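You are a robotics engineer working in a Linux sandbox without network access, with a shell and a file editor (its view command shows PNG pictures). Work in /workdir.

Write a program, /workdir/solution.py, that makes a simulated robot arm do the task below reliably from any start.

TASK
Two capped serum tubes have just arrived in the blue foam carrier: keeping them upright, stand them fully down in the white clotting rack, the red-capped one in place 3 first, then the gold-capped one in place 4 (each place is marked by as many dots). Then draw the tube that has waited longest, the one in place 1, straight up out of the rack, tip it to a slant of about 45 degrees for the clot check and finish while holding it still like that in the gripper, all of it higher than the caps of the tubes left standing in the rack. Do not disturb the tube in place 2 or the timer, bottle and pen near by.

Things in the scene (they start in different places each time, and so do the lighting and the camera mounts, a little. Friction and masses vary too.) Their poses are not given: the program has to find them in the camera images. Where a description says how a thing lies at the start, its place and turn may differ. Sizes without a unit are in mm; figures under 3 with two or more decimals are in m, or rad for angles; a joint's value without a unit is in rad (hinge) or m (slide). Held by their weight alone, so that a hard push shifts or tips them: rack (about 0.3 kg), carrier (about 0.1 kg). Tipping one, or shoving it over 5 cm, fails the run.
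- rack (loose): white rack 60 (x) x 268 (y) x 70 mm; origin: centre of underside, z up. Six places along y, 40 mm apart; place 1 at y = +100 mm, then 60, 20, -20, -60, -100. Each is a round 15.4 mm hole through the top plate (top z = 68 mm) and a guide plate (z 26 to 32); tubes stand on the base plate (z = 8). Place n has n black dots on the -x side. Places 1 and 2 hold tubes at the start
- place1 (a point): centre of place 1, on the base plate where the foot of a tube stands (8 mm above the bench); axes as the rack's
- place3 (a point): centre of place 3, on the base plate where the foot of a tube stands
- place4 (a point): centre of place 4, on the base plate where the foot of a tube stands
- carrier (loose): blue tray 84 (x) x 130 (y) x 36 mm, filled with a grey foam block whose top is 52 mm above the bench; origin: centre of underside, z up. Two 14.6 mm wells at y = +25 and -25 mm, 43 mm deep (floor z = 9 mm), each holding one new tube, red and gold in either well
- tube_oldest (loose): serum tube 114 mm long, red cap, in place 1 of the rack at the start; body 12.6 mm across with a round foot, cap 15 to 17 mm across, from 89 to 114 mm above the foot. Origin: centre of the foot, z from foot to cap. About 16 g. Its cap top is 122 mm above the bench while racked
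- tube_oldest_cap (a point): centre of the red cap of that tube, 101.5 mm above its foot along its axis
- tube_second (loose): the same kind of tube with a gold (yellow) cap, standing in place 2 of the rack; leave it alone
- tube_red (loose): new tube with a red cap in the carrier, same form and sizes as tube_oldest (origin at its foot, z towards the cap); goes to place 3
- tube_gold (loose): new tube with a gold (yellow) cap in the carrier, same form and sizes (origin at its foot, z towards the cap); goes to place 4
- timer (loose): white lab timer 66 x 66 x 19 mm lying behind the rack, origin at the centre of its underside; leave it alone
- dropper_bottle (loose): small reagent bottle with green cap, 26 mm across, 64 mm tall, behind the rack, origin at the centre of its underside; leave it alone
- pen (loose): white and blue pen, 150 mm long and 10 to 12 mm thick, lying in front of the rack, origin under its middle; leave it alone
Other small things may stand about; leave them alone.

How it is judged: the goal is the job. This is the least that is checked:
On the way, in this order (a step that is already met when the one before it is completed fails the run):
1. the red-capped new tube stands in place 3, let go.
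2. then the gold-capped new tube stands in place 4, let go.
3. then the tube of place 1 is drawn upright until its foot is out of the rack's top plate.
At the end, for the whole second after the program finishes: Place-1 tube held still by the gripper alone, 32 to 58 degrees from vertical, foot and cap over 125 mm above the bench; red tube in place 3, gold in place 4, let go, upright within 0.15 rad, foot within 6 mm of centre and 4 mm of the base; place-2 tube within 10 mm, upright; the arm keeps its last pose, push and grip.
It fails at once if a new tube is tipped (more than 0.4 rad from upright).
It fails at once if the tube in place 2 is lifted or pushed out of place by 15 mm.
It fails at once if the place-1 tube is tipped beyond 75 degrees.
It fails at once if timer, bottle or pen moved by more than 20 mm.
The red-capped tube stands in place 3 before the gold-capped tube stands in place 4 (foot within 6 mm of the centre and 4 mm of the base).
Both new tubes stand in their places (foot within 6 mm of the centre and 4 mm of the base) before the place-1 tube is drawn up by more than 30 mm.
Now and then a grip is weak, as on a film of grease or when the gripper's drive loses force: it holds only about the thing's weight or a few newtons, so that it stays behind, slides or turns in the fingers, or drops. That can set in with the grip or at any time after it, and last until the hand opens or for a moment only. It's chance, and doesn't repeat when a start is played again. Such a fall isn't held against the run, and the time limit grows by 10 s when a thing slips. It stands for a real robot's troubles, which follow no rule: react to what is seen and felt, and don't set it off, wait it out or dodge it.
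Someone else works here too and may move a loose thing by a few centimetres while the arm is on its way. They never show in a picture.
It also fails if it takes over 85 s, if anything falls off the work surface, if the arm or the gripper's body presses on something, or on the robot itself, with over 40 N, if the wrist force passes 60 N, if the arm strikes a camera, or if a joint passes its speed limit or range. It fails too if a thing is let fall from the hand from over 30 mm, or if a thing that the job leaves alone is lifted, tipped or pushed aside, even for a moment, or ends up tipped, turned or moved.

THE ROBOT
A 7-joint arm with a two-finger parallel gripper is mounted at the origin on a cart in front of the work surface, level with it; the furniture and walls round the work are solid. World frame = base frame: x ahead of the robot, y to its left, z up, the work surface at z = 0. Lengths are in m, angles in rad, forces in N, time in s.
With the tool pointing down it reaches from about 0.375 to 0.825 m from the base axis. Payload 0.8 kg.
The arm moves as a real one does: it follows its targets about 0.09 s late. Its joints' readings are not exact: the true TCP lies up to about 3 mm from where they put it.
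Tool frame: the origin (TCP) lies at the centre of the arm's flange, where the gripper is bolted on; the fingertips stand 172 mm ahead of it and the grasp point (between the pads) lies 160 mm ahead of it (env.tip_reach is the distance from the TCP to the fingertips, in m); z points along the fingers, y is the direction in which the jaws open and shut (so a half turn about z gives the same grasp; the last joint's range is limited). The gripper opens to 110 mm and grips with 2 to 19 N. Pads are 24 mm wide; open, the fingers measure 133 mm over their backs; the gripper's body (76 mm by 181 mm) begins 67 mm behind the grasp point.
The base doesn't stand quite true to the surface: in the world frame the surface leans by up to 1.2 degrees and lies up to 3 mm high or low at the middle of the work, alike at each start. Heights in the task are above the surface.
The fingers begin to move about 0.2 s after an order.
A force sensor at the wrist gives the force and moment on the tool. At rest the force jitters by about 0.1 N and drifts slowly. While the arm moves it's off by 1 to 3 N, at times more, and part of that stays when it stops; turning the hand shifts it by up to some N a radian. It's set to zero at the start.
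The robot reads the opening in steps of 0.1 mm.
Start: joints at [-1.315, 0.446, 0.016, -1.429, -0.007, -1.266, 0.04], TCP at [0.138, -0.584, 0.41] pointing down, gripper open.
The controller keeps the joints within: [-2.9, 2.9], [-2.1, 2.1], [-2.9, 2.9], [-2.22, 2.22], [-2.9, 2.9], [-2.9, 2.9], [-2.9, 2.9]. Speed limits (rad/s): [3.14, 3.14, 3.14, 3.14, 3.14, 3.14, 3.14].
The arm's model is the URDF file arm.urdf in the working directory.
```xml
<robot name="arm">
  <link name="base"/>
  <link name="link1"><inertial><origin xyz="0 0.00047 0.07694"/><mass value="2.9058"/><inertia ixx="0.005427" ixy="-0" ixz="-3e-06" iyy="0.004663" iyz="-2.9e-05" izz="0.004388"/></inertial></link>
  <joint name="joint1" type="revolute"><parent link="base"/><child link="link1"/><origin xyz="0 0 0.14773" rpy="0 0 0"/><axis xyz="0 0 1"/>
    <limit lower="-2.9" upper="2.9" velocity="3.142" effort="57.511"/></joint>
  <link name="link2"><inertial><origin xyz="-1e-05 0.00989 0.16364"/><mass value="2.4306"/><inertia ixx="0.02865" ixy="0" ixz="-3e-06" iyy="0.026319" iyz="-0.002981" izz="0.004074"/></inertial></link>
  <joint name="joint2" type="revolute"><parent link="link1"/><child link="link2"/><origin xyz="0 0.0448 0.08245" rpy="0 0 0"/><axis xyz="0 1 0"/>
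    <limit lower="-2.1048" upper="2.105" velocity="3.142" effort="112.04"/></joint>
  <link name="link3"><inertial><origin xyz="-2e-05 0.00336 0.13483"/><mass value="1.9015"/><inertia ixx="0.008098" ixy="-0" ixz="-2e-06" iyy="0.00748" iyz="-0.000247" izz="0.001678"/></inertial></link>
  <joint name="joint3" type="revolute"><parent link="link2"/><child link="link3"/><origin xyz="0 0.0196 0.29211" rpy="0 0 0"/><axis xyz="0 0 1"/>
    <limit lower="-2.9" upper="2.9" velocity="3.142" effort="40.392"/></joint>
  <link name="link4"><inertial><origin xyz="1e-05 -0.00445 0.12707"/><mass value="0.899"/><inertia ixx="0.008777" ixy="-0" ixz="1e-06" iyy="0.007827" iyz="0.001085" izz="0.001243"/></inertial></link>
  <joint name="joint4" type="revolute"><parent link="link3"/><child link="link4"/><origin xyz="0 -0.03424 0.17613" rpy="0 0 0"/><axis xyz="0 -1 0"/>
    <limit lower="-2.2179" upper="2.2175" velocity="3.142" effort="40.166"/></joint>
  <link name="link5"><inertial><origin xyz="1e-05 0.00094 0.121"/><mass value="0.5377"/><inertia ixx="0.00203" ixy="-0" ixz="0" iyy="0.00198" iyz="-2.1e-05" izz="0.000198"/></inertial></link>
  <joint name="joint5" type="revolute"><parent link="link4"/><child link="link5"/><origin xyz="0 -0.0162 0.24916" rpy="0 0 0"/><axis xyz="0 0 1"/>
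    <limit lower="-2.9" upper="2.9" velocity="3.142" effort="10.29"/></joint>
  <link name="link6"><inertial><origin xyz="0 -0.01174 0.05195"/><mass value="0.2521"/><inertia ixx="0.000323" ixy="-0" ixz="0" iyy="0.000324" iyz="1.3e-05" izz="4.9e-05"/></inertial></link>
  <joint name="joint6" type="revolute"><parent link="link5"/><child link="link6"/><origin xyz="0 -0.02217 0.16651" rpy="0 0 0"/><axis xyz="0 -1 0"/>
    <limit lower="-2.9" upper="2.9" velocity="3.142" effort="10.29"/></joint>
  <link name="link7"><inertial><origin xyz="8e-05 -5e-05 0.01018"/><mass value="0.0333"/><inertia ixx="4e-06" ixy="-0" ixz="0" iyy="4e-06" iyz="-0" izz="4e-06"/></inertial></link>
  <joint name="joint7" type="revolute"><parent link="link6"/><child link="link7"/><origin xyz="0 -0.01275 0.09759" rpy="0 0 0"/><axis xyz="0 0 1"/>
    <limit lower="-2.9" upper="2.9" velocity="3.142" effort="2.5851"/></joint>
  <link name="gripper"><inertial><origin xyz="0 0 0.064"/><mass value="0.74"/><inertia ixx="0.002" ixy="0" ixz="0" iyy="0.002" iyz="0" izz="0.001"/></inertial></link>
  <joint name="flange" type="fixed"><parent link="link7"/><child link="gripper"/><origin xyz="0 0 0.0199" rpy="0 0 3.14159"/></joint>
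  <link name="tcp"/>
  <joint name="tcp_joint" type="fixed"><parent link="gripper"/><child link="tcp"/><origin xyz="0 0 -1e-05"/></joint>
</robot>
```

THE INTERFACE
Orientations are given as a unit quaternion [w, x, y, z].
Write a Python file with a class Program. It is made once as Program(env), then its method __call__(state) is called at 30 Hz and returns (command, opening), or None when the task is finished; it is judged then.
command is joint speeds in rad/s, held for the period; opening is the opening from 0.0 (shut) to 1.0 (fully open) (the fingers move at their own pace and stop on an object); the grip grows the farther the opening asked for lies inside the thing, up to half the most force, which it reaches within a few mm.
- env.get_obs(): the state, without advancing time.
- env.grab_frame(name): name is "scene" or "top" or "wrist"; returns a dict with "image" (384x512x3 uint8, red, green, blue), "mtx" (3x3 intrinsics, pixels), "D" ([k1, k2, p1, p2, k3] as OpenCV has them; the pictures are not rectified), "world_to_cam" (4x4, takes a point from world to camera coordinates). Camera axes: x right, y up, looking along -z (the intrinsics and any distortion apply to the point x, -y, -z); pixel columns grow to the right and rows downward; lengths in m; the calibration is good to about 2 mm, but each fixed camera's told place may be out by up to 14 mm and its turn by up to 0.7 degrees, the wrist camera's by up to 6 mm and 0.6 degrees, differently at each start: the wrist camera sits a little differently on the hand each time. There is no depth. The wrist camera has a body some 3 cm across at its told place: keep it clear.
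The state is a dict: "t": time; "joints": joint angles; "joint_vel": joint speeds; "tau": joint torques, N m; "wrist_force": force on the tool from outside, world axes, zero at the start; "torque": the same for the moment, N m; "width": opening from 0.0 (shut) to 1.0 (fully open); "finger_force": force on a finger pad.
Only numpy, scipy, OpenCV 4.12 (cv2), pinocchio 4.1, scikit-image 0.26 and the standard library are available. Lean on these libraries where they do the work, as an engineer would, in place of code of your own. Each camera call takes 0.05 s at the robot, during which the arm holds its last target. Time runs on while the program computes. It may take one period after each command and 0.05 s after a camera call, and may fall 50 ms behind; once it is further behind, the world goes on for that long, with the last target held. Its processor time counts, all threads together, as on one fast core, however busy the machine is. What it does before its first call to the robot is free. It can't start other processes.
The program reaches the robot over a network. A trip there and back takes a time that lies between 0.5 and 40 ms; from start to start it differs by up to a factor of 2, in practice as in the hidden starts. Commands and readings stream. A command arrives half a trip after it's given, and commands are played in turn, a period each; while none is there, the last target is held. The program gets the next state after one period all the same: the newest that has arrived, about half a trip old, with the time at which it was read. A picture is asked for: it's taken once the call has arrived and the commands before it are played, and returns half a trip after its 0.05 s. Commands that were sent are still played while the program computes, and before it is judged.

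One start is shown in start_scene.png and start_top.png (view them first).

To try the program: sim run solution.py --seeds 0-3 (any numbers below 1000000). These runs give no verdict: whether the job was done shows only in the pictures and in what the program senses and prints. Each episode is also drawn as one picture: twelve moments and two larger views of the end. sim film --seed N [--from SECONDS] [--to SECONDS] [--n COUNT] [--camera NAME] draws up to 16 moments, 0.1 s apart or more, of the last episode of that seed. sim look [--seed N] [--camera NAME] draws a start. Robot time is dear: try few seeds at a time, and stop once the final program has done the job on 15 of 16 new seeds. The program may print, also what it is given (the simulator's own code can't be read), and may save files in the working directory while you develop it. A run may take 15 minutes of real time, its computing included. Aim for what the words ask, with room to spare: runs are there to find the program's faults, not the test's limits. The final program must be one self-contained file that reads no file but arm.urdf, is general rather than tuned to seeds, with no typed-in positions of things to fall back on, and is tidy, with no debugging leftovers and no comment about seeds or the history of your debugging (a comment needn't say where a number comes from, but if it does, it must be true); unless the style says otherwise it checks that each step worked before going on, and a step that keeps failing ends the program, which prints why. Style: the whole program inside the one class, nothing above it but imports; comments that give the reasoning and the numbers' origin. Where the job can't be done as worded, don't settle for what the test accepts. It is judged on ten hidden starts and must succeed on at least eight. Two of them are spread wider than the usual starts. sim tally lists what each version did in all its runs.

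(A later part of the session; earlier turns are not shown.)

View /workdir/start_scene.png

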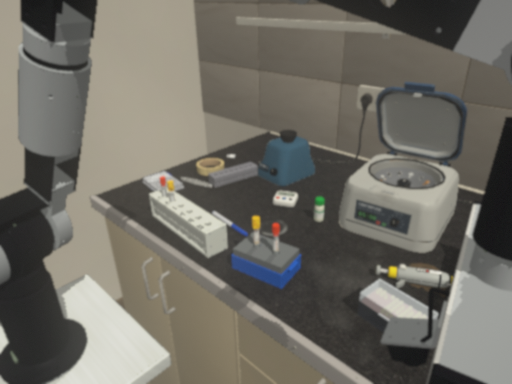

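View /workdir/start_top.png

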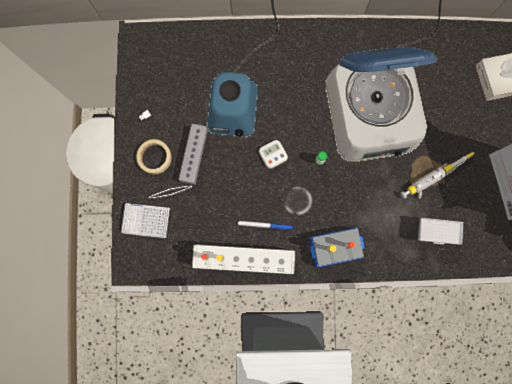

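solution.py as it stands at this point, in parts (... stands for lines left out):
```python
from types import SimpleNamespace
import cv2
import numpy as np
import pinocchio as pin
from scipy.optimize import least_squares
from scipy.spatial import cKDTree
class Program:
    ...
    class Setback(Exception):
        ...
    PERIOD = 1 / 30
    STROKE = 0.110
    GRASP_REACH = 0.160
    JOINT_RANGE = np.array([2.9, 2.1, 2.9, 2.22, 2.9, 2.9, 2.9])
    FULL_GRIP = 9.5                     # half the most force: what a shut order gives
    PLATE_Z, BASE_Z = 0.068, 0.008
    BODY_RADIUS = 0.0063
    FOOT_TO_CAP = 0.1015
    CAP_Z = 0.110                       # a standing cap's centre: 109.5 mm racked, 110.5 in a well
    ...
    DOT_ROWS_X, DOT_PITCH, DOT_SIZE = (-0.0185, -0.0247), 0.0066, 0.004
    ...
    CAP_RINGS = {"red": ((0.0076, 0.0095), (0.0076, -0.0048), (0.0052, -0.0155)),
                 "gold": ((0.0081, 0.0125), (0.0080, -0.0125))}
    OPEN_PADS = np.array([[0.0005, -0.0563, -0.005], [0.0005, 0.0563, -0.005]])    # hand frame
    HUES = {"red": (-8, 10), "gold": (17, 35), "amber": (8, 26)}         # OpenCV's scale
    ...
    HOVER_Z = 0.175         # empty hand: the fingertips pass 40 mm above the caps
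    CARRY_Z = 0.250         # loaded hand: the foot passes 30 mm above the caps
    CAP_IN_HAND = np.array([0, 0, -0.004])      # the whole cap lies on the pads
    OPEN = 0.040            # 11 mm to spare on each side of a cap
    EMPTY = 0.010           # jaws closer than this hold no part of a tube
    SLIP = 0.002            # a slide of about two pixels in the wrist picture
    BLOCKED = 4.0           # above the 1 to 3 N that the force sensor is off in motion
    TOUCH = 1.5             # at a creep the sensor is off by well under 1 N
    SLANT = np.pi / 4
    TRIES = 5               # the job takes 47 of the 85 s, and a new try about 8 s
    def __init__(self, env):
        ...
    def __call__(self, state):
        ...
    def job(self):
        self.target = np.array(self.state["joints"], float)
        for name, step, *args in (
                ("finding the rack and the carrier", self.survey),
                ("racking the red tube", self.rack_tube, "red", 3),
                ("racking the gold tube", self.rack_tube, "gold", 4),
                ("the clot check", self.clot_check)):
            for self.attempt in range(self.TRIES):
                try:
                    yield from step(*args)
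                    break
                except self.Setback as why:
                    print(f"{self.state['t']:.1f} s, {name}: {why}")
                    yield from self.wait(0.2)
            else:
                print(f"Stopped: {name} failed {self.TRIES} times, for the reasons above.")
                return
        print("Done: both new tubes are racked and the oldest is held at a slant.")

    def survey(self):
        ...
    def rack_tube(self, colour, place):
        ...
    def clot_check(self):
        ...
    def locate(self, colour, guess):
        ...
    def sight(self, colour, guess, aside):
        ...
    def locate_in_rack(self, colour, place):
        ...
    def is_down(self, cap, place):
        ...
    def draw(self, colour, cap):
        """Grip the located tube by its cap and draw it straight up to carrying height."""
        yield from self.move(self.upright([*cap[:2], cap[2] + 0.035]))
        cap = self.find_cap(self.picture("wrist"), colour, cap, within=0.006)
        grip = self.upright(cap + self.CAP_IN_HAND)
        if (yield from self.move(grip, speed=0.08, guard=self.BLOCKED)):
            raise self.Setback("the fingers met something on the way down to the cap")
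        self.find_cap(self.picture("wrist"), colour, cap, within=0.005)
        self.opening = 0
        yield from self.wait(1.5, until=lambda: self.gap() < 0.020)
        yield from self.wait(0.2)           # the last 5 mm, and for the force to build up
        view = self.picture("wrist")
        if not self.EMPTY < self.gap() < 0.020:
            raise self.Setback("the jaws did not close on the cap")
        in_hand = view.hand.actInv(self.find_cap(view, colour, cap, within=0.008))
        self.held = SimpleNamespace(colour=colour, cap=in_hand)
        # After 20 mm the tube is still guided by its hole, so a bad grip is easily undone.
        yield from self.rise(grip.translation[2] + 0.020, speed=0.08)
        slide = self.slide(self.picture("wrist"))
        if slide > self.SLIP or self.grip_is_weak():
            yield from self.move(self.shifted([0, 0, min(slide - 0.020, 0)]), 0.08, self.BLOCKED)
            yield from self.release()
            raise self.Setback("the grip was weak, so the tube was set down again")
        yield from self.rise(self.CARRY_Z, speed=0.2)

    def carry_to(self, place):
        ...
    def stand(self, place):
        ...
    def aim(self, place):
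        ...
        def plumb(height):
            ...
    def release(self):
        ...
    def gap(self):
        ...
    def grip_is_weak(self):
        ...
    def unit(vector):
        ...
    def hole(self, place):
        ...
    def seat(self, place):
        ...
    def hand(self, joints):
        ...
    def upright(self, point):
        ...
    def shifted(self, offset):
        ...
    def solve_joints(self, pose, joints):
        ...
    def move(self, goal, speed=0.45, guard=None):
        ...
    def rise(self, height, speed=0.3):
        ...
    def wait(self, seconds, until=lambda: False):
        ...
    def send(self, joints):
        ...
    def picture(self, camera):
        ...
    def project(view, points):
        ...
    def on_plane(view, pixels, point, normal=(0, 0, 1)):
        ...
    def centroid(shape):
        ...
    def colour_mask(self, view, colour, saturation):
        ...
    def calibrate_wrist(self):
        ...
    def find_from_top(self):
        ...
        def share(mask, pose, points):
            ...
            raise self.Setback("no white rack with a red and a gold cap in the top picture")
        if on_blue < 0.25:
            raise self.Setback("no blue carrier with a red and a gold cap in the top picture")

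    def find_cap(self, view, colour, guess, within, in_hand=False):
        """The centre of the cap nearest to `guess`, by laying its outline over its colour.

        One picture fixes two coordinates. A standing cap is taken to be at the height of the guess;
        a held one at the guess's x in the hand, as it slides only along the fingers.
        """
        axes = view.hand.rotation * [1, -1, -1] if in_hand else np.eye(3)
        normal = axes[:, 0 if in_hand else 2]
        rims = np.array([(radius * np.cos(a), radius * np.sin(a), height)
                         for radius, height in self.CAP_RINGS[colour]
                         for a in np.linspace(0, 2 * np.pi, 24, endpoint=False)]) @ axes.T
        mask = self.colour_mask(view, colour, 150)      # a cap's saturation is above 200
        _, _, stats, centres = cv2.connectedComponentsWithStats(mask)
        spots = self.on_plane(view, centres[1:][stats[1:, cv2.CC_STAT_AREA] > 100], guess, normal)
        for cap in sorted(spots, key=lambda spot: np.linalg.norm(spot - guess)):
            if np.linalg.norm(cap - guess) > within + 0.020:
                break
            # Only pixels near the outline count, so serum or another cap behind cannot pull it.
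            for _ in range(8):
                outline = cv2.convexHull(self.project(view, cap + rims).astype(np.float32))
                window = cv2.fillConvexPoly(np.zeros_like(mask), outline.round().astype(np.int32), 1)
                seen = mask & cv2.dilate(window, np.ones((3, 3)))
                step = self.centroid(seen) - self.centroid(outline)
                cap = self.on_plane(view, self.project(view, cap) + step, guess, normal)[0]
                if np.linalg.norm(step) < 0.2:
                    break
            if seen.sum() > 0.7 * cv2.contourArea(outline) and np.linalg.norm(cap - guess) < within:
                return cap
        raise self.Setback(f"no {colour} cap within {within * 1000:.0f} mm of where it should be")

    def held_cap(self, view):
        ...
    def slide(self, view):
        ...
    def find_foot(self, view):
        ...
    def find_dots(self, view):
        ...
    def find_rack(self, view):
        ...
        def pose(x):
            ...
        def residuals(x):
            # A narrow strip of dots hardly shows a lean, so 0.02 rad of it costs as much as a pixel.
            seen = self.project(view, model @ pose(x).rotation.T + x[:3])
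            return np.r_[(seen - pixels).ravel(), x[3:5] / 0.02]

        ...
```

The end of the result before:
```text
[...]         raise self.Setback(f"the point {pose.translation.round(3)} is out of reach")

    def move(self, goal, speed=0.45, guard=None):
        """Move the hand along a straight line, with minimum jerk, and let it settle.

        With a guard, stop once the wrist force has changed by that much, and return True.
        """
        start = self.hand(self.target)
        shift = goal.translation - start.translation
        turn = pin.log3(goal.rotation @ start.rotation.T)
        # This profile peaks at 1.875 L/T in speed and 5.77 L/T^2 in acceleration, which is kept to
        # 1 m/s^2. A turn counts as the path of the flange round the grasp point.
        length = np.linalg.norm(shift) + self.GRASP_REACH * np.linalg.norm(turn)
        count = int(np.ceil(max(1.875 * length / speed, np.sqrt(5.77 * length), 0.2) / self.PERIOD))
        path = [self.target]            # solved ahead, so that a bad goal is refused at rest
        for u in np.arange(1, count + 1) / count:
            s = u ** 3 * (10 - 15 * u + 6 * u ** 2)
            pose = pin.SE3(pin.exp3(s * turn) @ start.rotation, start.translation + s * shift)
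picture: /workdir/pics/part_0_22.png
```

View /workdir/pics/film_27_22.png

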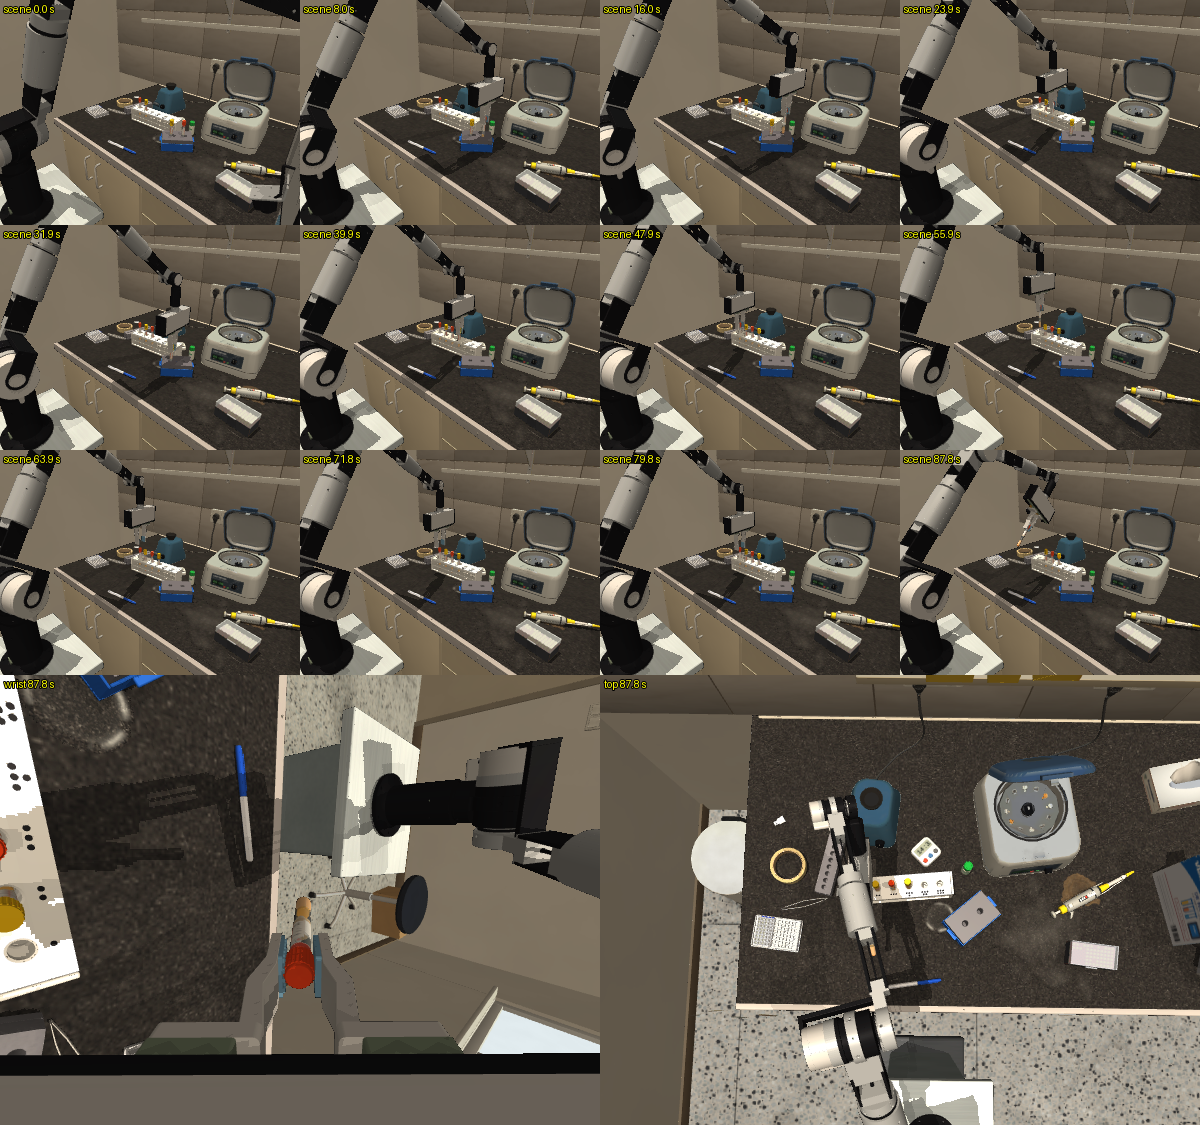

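```bash
cd /workdir; python3 - <<'E'
s=open('solution.py').read()
def R(a,b):
    global s
    assert a in s,a
    s=s.replace(a,b)
R('''                try:
                    yield from step''','''                try:
                    if self.attempt:
                        yield from self.wait(0.2)       # a setback may have cut a move short
                    yield from step''')
R('''{why}")
                    yield from self.wait(0.2)
''','''{why}")
''')
R("# A narrow strip of dots hardly shows a lean, so 0.02 rad of it costs as much as a pixel.","# A narrow strip of dots hardly shows a lean: 0.02 rad of it costs as much as a pixel.")
R('''A standing cap is taken to be at the height of the guess;
''','''A standing cap is taken to be at the guess's height;
''')
open('solution.py','w').write(s)
E
awk 'length>100' solution.py; sim run solution.py --seeds 1000-1007
```

```text
                window = cv2.fillConvexPoly(np.zeros_like(mask), outline.round().astype(np.int32), 1)
seed 1000: ran (46.78 s)
  peaks (forces smoothed over 0.04 s; joint_speed as a share of its limit): {'wrist_N': 6.22, 'joint_speed': 0.36}
  printed:
    Done: both new tubes are racked and the oldest is held at a slant.
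seed 1001: ran (54.22 s)
  peaks (forces smoothed over 0.04 s; joint_speed as a share of its limit): {'wrist_N': 4.16, 'joint_speed': 0.39}
  printed:
    8.0 s, racking the red tube: the grip was weak, so the tube was set down again
    Done: both new tubes are racked and the oldest is held at a slant.
seed 1002: ran (46.89 s)
  peaks (forces smoothed over 0.04 s; joint_speed as a share of its limit): {'wrist_N': 4.91, 'joint_speed': 0.34}
  printed:
    Done: both new tubes are racked and the oldest is held at a slant.
seed 1003: ran (54.52 s)
  peaks (forces smoothed over 0.04 s; joint_speed as a share of its limit): {'wrist_N': 7.16, 'joint_speed': 0.33}
  printed:
    26.0 s, racking the gold tube: the grip was weak, so the tube was set down again
    Done: both new tubes are racked and the oldest is held at a slant.
seed 1004: ran (46.43 s)
  peaks (forces smoothed over 0.04 s; joint_speed as a share of its limit): {'wrist_N': 6.33, 'joint_speed': 0.35}
  printed:
    Done: both new tubes are racked and the oldest is held at a slant.
seed 1005: ran (47.13 s)
  peaks (forces smoothed over 0.04 s; joint_speed as a share of its limit): {'wrist_N': 4.97, 'joint_speed': 0.35}
  printed:
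    Done: both new tubes are racked and the oldest is held at a slant.
seed 1006: ran (46.76 s)
  peaks (forces smoothed over 0.04 s; joint_speed as a share of its limit): {'wrist_N': 8.69, 'joint_speed': 0.33}
  printed:
    Done: both new tubes are racked and the oldest is held at a slant.
seed 1007: ran (46.16 s)
  peaks (forces smoothed over 0.04 s; joint_speed as a share of its limit): {'wrist_N': 6.5, 'joint_speed': 0.36}
  printed:
    Done: both new tubes are racked and the oldest is held at a slant.
seed 1000 drawn, picture: /workdir/pics/film_35_1000.png
seed 1001 drawn, picture: /workdir/pics/film_35_1001.png
seed 1002 drawn, picture: /workdir/pics/film_35_1002.png
seed 1003 drawn, picture: /workdir/pics/film_35_1003.png
seed 1004 drawn, picture: /workdir/pics/film_35_1004.png
seed 1005 drawn, picture: /workdir/pics/film_35_1005.png
seed 1006 drawn, picture: /workdir/pics/film_35_1006.png
seed 1007 drawn, picture: /workdir/pics/film_35_1007.png
8 run
```

```bash
cd /workdir; sim run solution.py --seeds 1008-1015; python3 - <<'E'
import cv2,glob,numpy as np
for out,r in (('m.png',range(1000,1008)),('m2.png',range(1008,1016))):
    im=[cv2.resize(cv2.imread(glob.glob('pics/film_*_%d.png'%s)[0])[675:],(960,360),interpolation=cv2.INTER_AREA) for s in r]
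    cv2.imwrite(out,np.vstack([np.hstack(im[i:i+2]) for i in range(0,8,2)]))
E
```

View /workdir/m.png

View /workdir/m2.png

```text
seed 1008: ran (46.83 s)
  peaks (forces smoothed over 0.04 s; joint_speed as a share of its limit): {'wrist_N': 7.48, 'joint_speed': 0.32}
  printed:
    Done: both new tubes are racked and the oldest is held at a slant.
seed 1009: ran (46.24 s)
  peaks (forces smoothed over 0.04 s; joint_speed as a share of its limit): {'wrist_N': 4.43, 'joint_speed': 0.37}
  printed:
    Done: both new tubes are racked and the oldest is held at a slant.
seed 1010: ran (59.88 s)
  peaks (forces smoothed over 0.04 s; joint_speed as a share of its limit): {'wrist_N': 5.95, 'joint_speed': 0.38}
  printed:
    8.4 s, racking the red tube: the grip was weak, so the tube was set down again
    32.4 s, racking the gold tube: the grip was weak, so the tube was set down again
    Done: both new tubes are racked and the oldest is held at a slant.
seed 1011: ran (47.92 s)
  peaks (forces smoothed over 0.04 s; joint_speed as a share of its limit): {'wrist_N': 4.48, 'joint_speed': 0.39}
  printed:
    Done: both new tubes are racked and the oldest is held at a slant.
seed 1012: ran (45.85 s)
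  peaks (forces smoothed over 0.04 s; joint_speed as a share of its limit): {'wrist_N': 4.53, 'joint_speed': 0.29}
  printed:
    Done: both new tubes are racked and the oldest is held at a slant.
seed 1013: ran (46.13 s)
  peaks (forces smoothed over 0.04 s; joint_speed as a share of its limit): {'wrist_N': 7.26, 'joint_speed': 0.35}
  printed:
    Done: both new tubes are racked and the oldest is held at a slant.
seed 1014: ran (45.76 s)
  peaks (forces smoothed over 0.04 s; joint_speed as a share of its limit): {'wrist_N': 7.61, 'joint_speed': 0.31}
  printed:
    Done: both new tubes are racked and the oldest is held at a slant.
seed 1015: ran (46.74 s)
  peaks (forces smoothed over 0.04 s; joint_speed as a share of its limit): {'wrist_N': 6.25, 'joint_speed': 0.38}
  printed:
    Done: both new tubes are racked and the oldest is held at a slant.
seed 1008 drawn, picture: /workdir/pics/film_43_1008.png
seed 1009 drawn, picture: /workdir/pics/film_43_1009.png
seed 1010 drawn, picture: /workdir/pics/film_43_1010.png
seed 1011 drawn, picture: /workdir/pics/film_43_1011.png
seed 1012 drawn, picture: /workdir/pics/film_43_1012.png
seed 1013 drawn, picture: /workdir/pics/film_43_1013.png
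seed 1014 drawn, picture: /workdir/pics/film_43_1014.png
seed 1015 drawn, picture: /workdir/pics/film_43_1015.png
8 run
```

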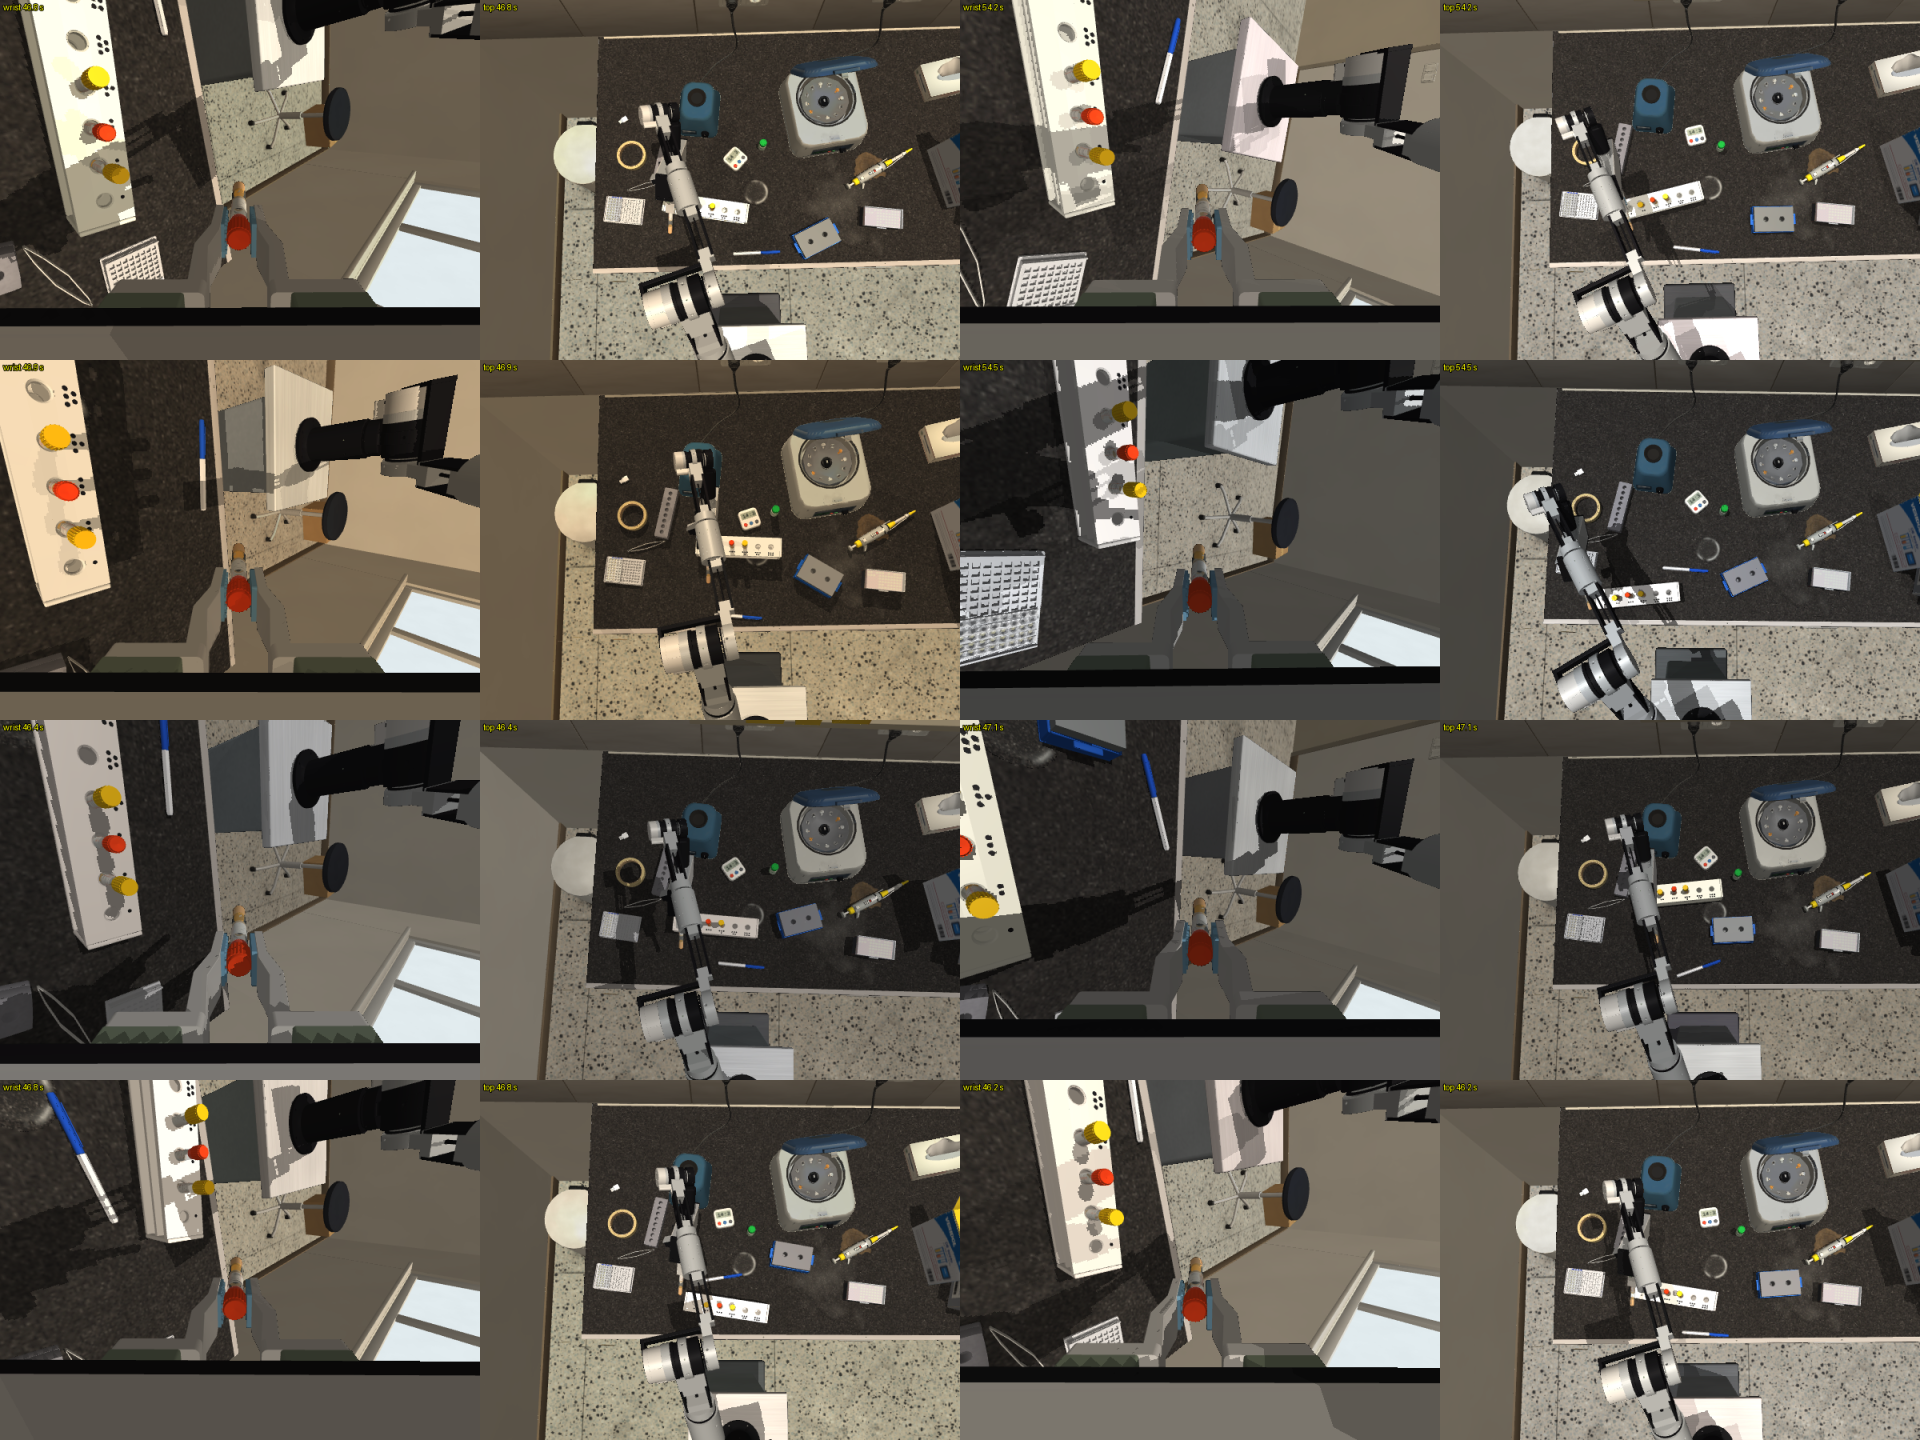

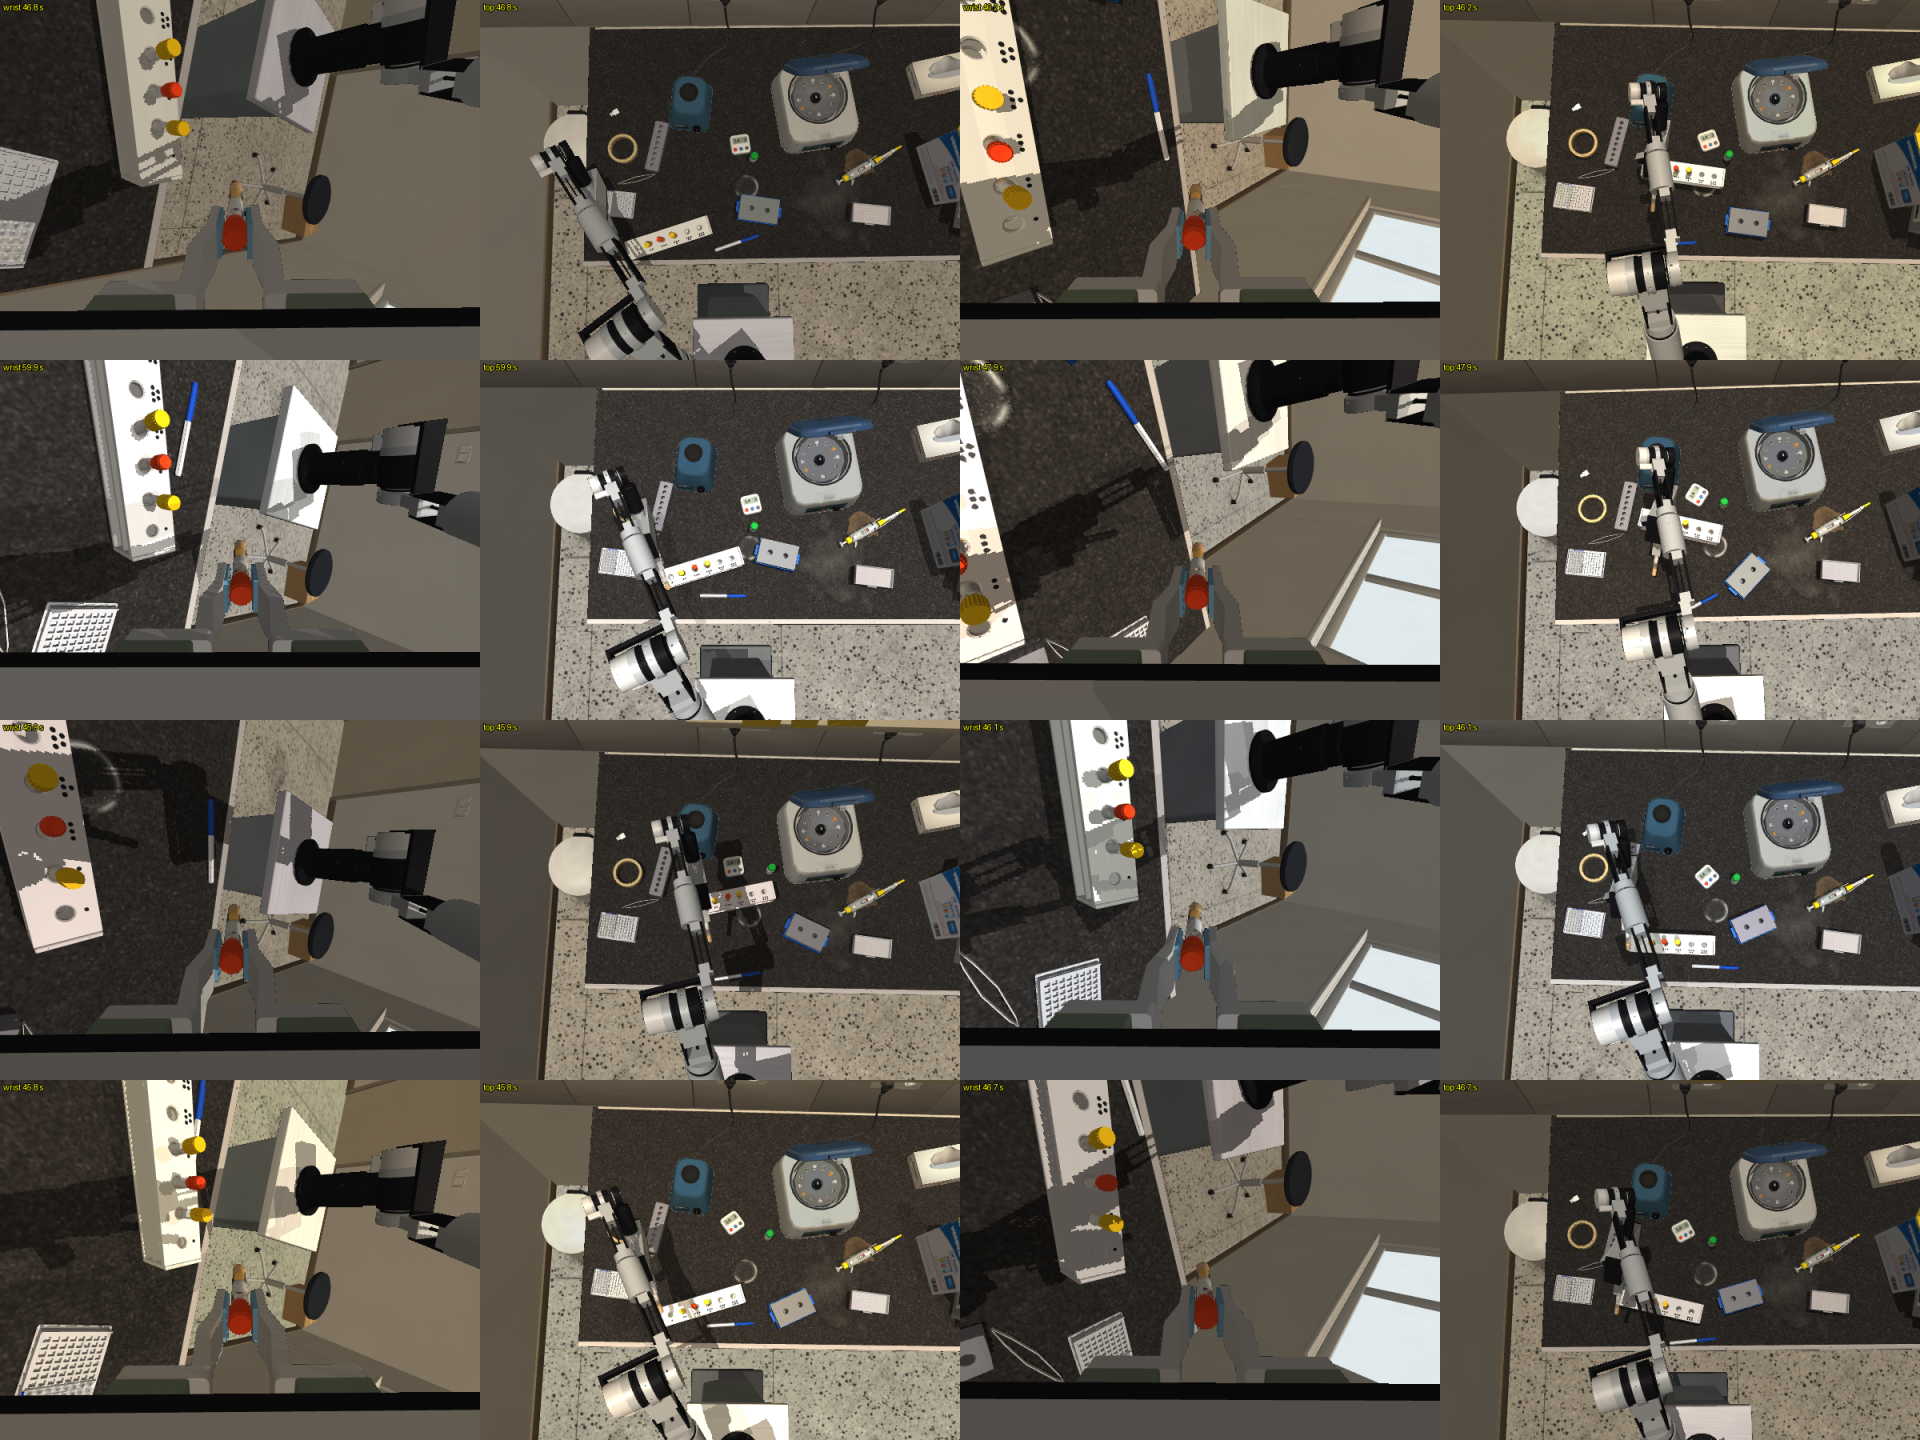

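```bash
cd /workdir; sim tally; grep -n -i -E "seed|pickle|debug|open\(" solution.py; rm -f m.png m2.png
```

```text
versions 1-1: 1 runs
version 2, dev/p1.py: 3 runs, on seeds 1-3; peak wrist force 1 N, highest fall 0 mm, largest shift of a thing to be left alone 0 mm
version 3, dev/p2.py: 1 runs, on seeds 3; peak wrist force 1 N, highest fall 0 mm, largest shift of a thing to be left alone 0 mm
version 4, dev/logged.py: 1 runs, on seeds 1; peak wrist force 0 N, highest fall 0 mm, largest shift of a thing to be left alone 0 mm
version 5, dev/logged.py: 1 runs, on seeds 1; peak wrist force 1 N, highest fall 0 mm, largest shift of a thing to be left alone 0 mm
version 6, dev/p3.py: 1 runs, on seeds 1; peak wrist force 1 N, highest fall 0 mm, largest shift of a thing to be left alone 0 mm
version 7, dev/logged.py: 1 runs, on seeds 1; peak wrist force 5 N, highest fall 0 mm, largest shift of a thing to be left alone 6 mm
version 8, dev/logged.py: 4 runs, on seeds 2-5; peak wrist force 6 N, highest fall 0 mm, largest shift of a thing to be left alone 5 mm
version 9, dev/logged.py: 11 runs, on seeds 2-4,6-13; peak wrist force 7 N, highest fall 0 mm, largest shift of a thing to be left alone 5 mm
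version 10, dev/inj_A.py: 1 runs, on seeds 20; peak wrist force 6 N, highest fall 0 mm, largest shift of a thing to be left alone 5 mm
version 11, dev/inj_B.py: 1 runs, on seeds 21; peak wrist force 14 N, highest fall 0 mm, largest shift of a thing to be left alone 6 mm
version 12, dev/inj_C.py: 1 runs, on seeds 22; peak wrist force 4 N, highest fall 13 mm, largest shift of a thing to be left alone 4 mm
version 13, solution.py as it stands: 16 runs, on seeds 1000-1015; peak wrist force 9 N, highest fall 0 mm, largest shift of a thing to be left alone 5 mm
```

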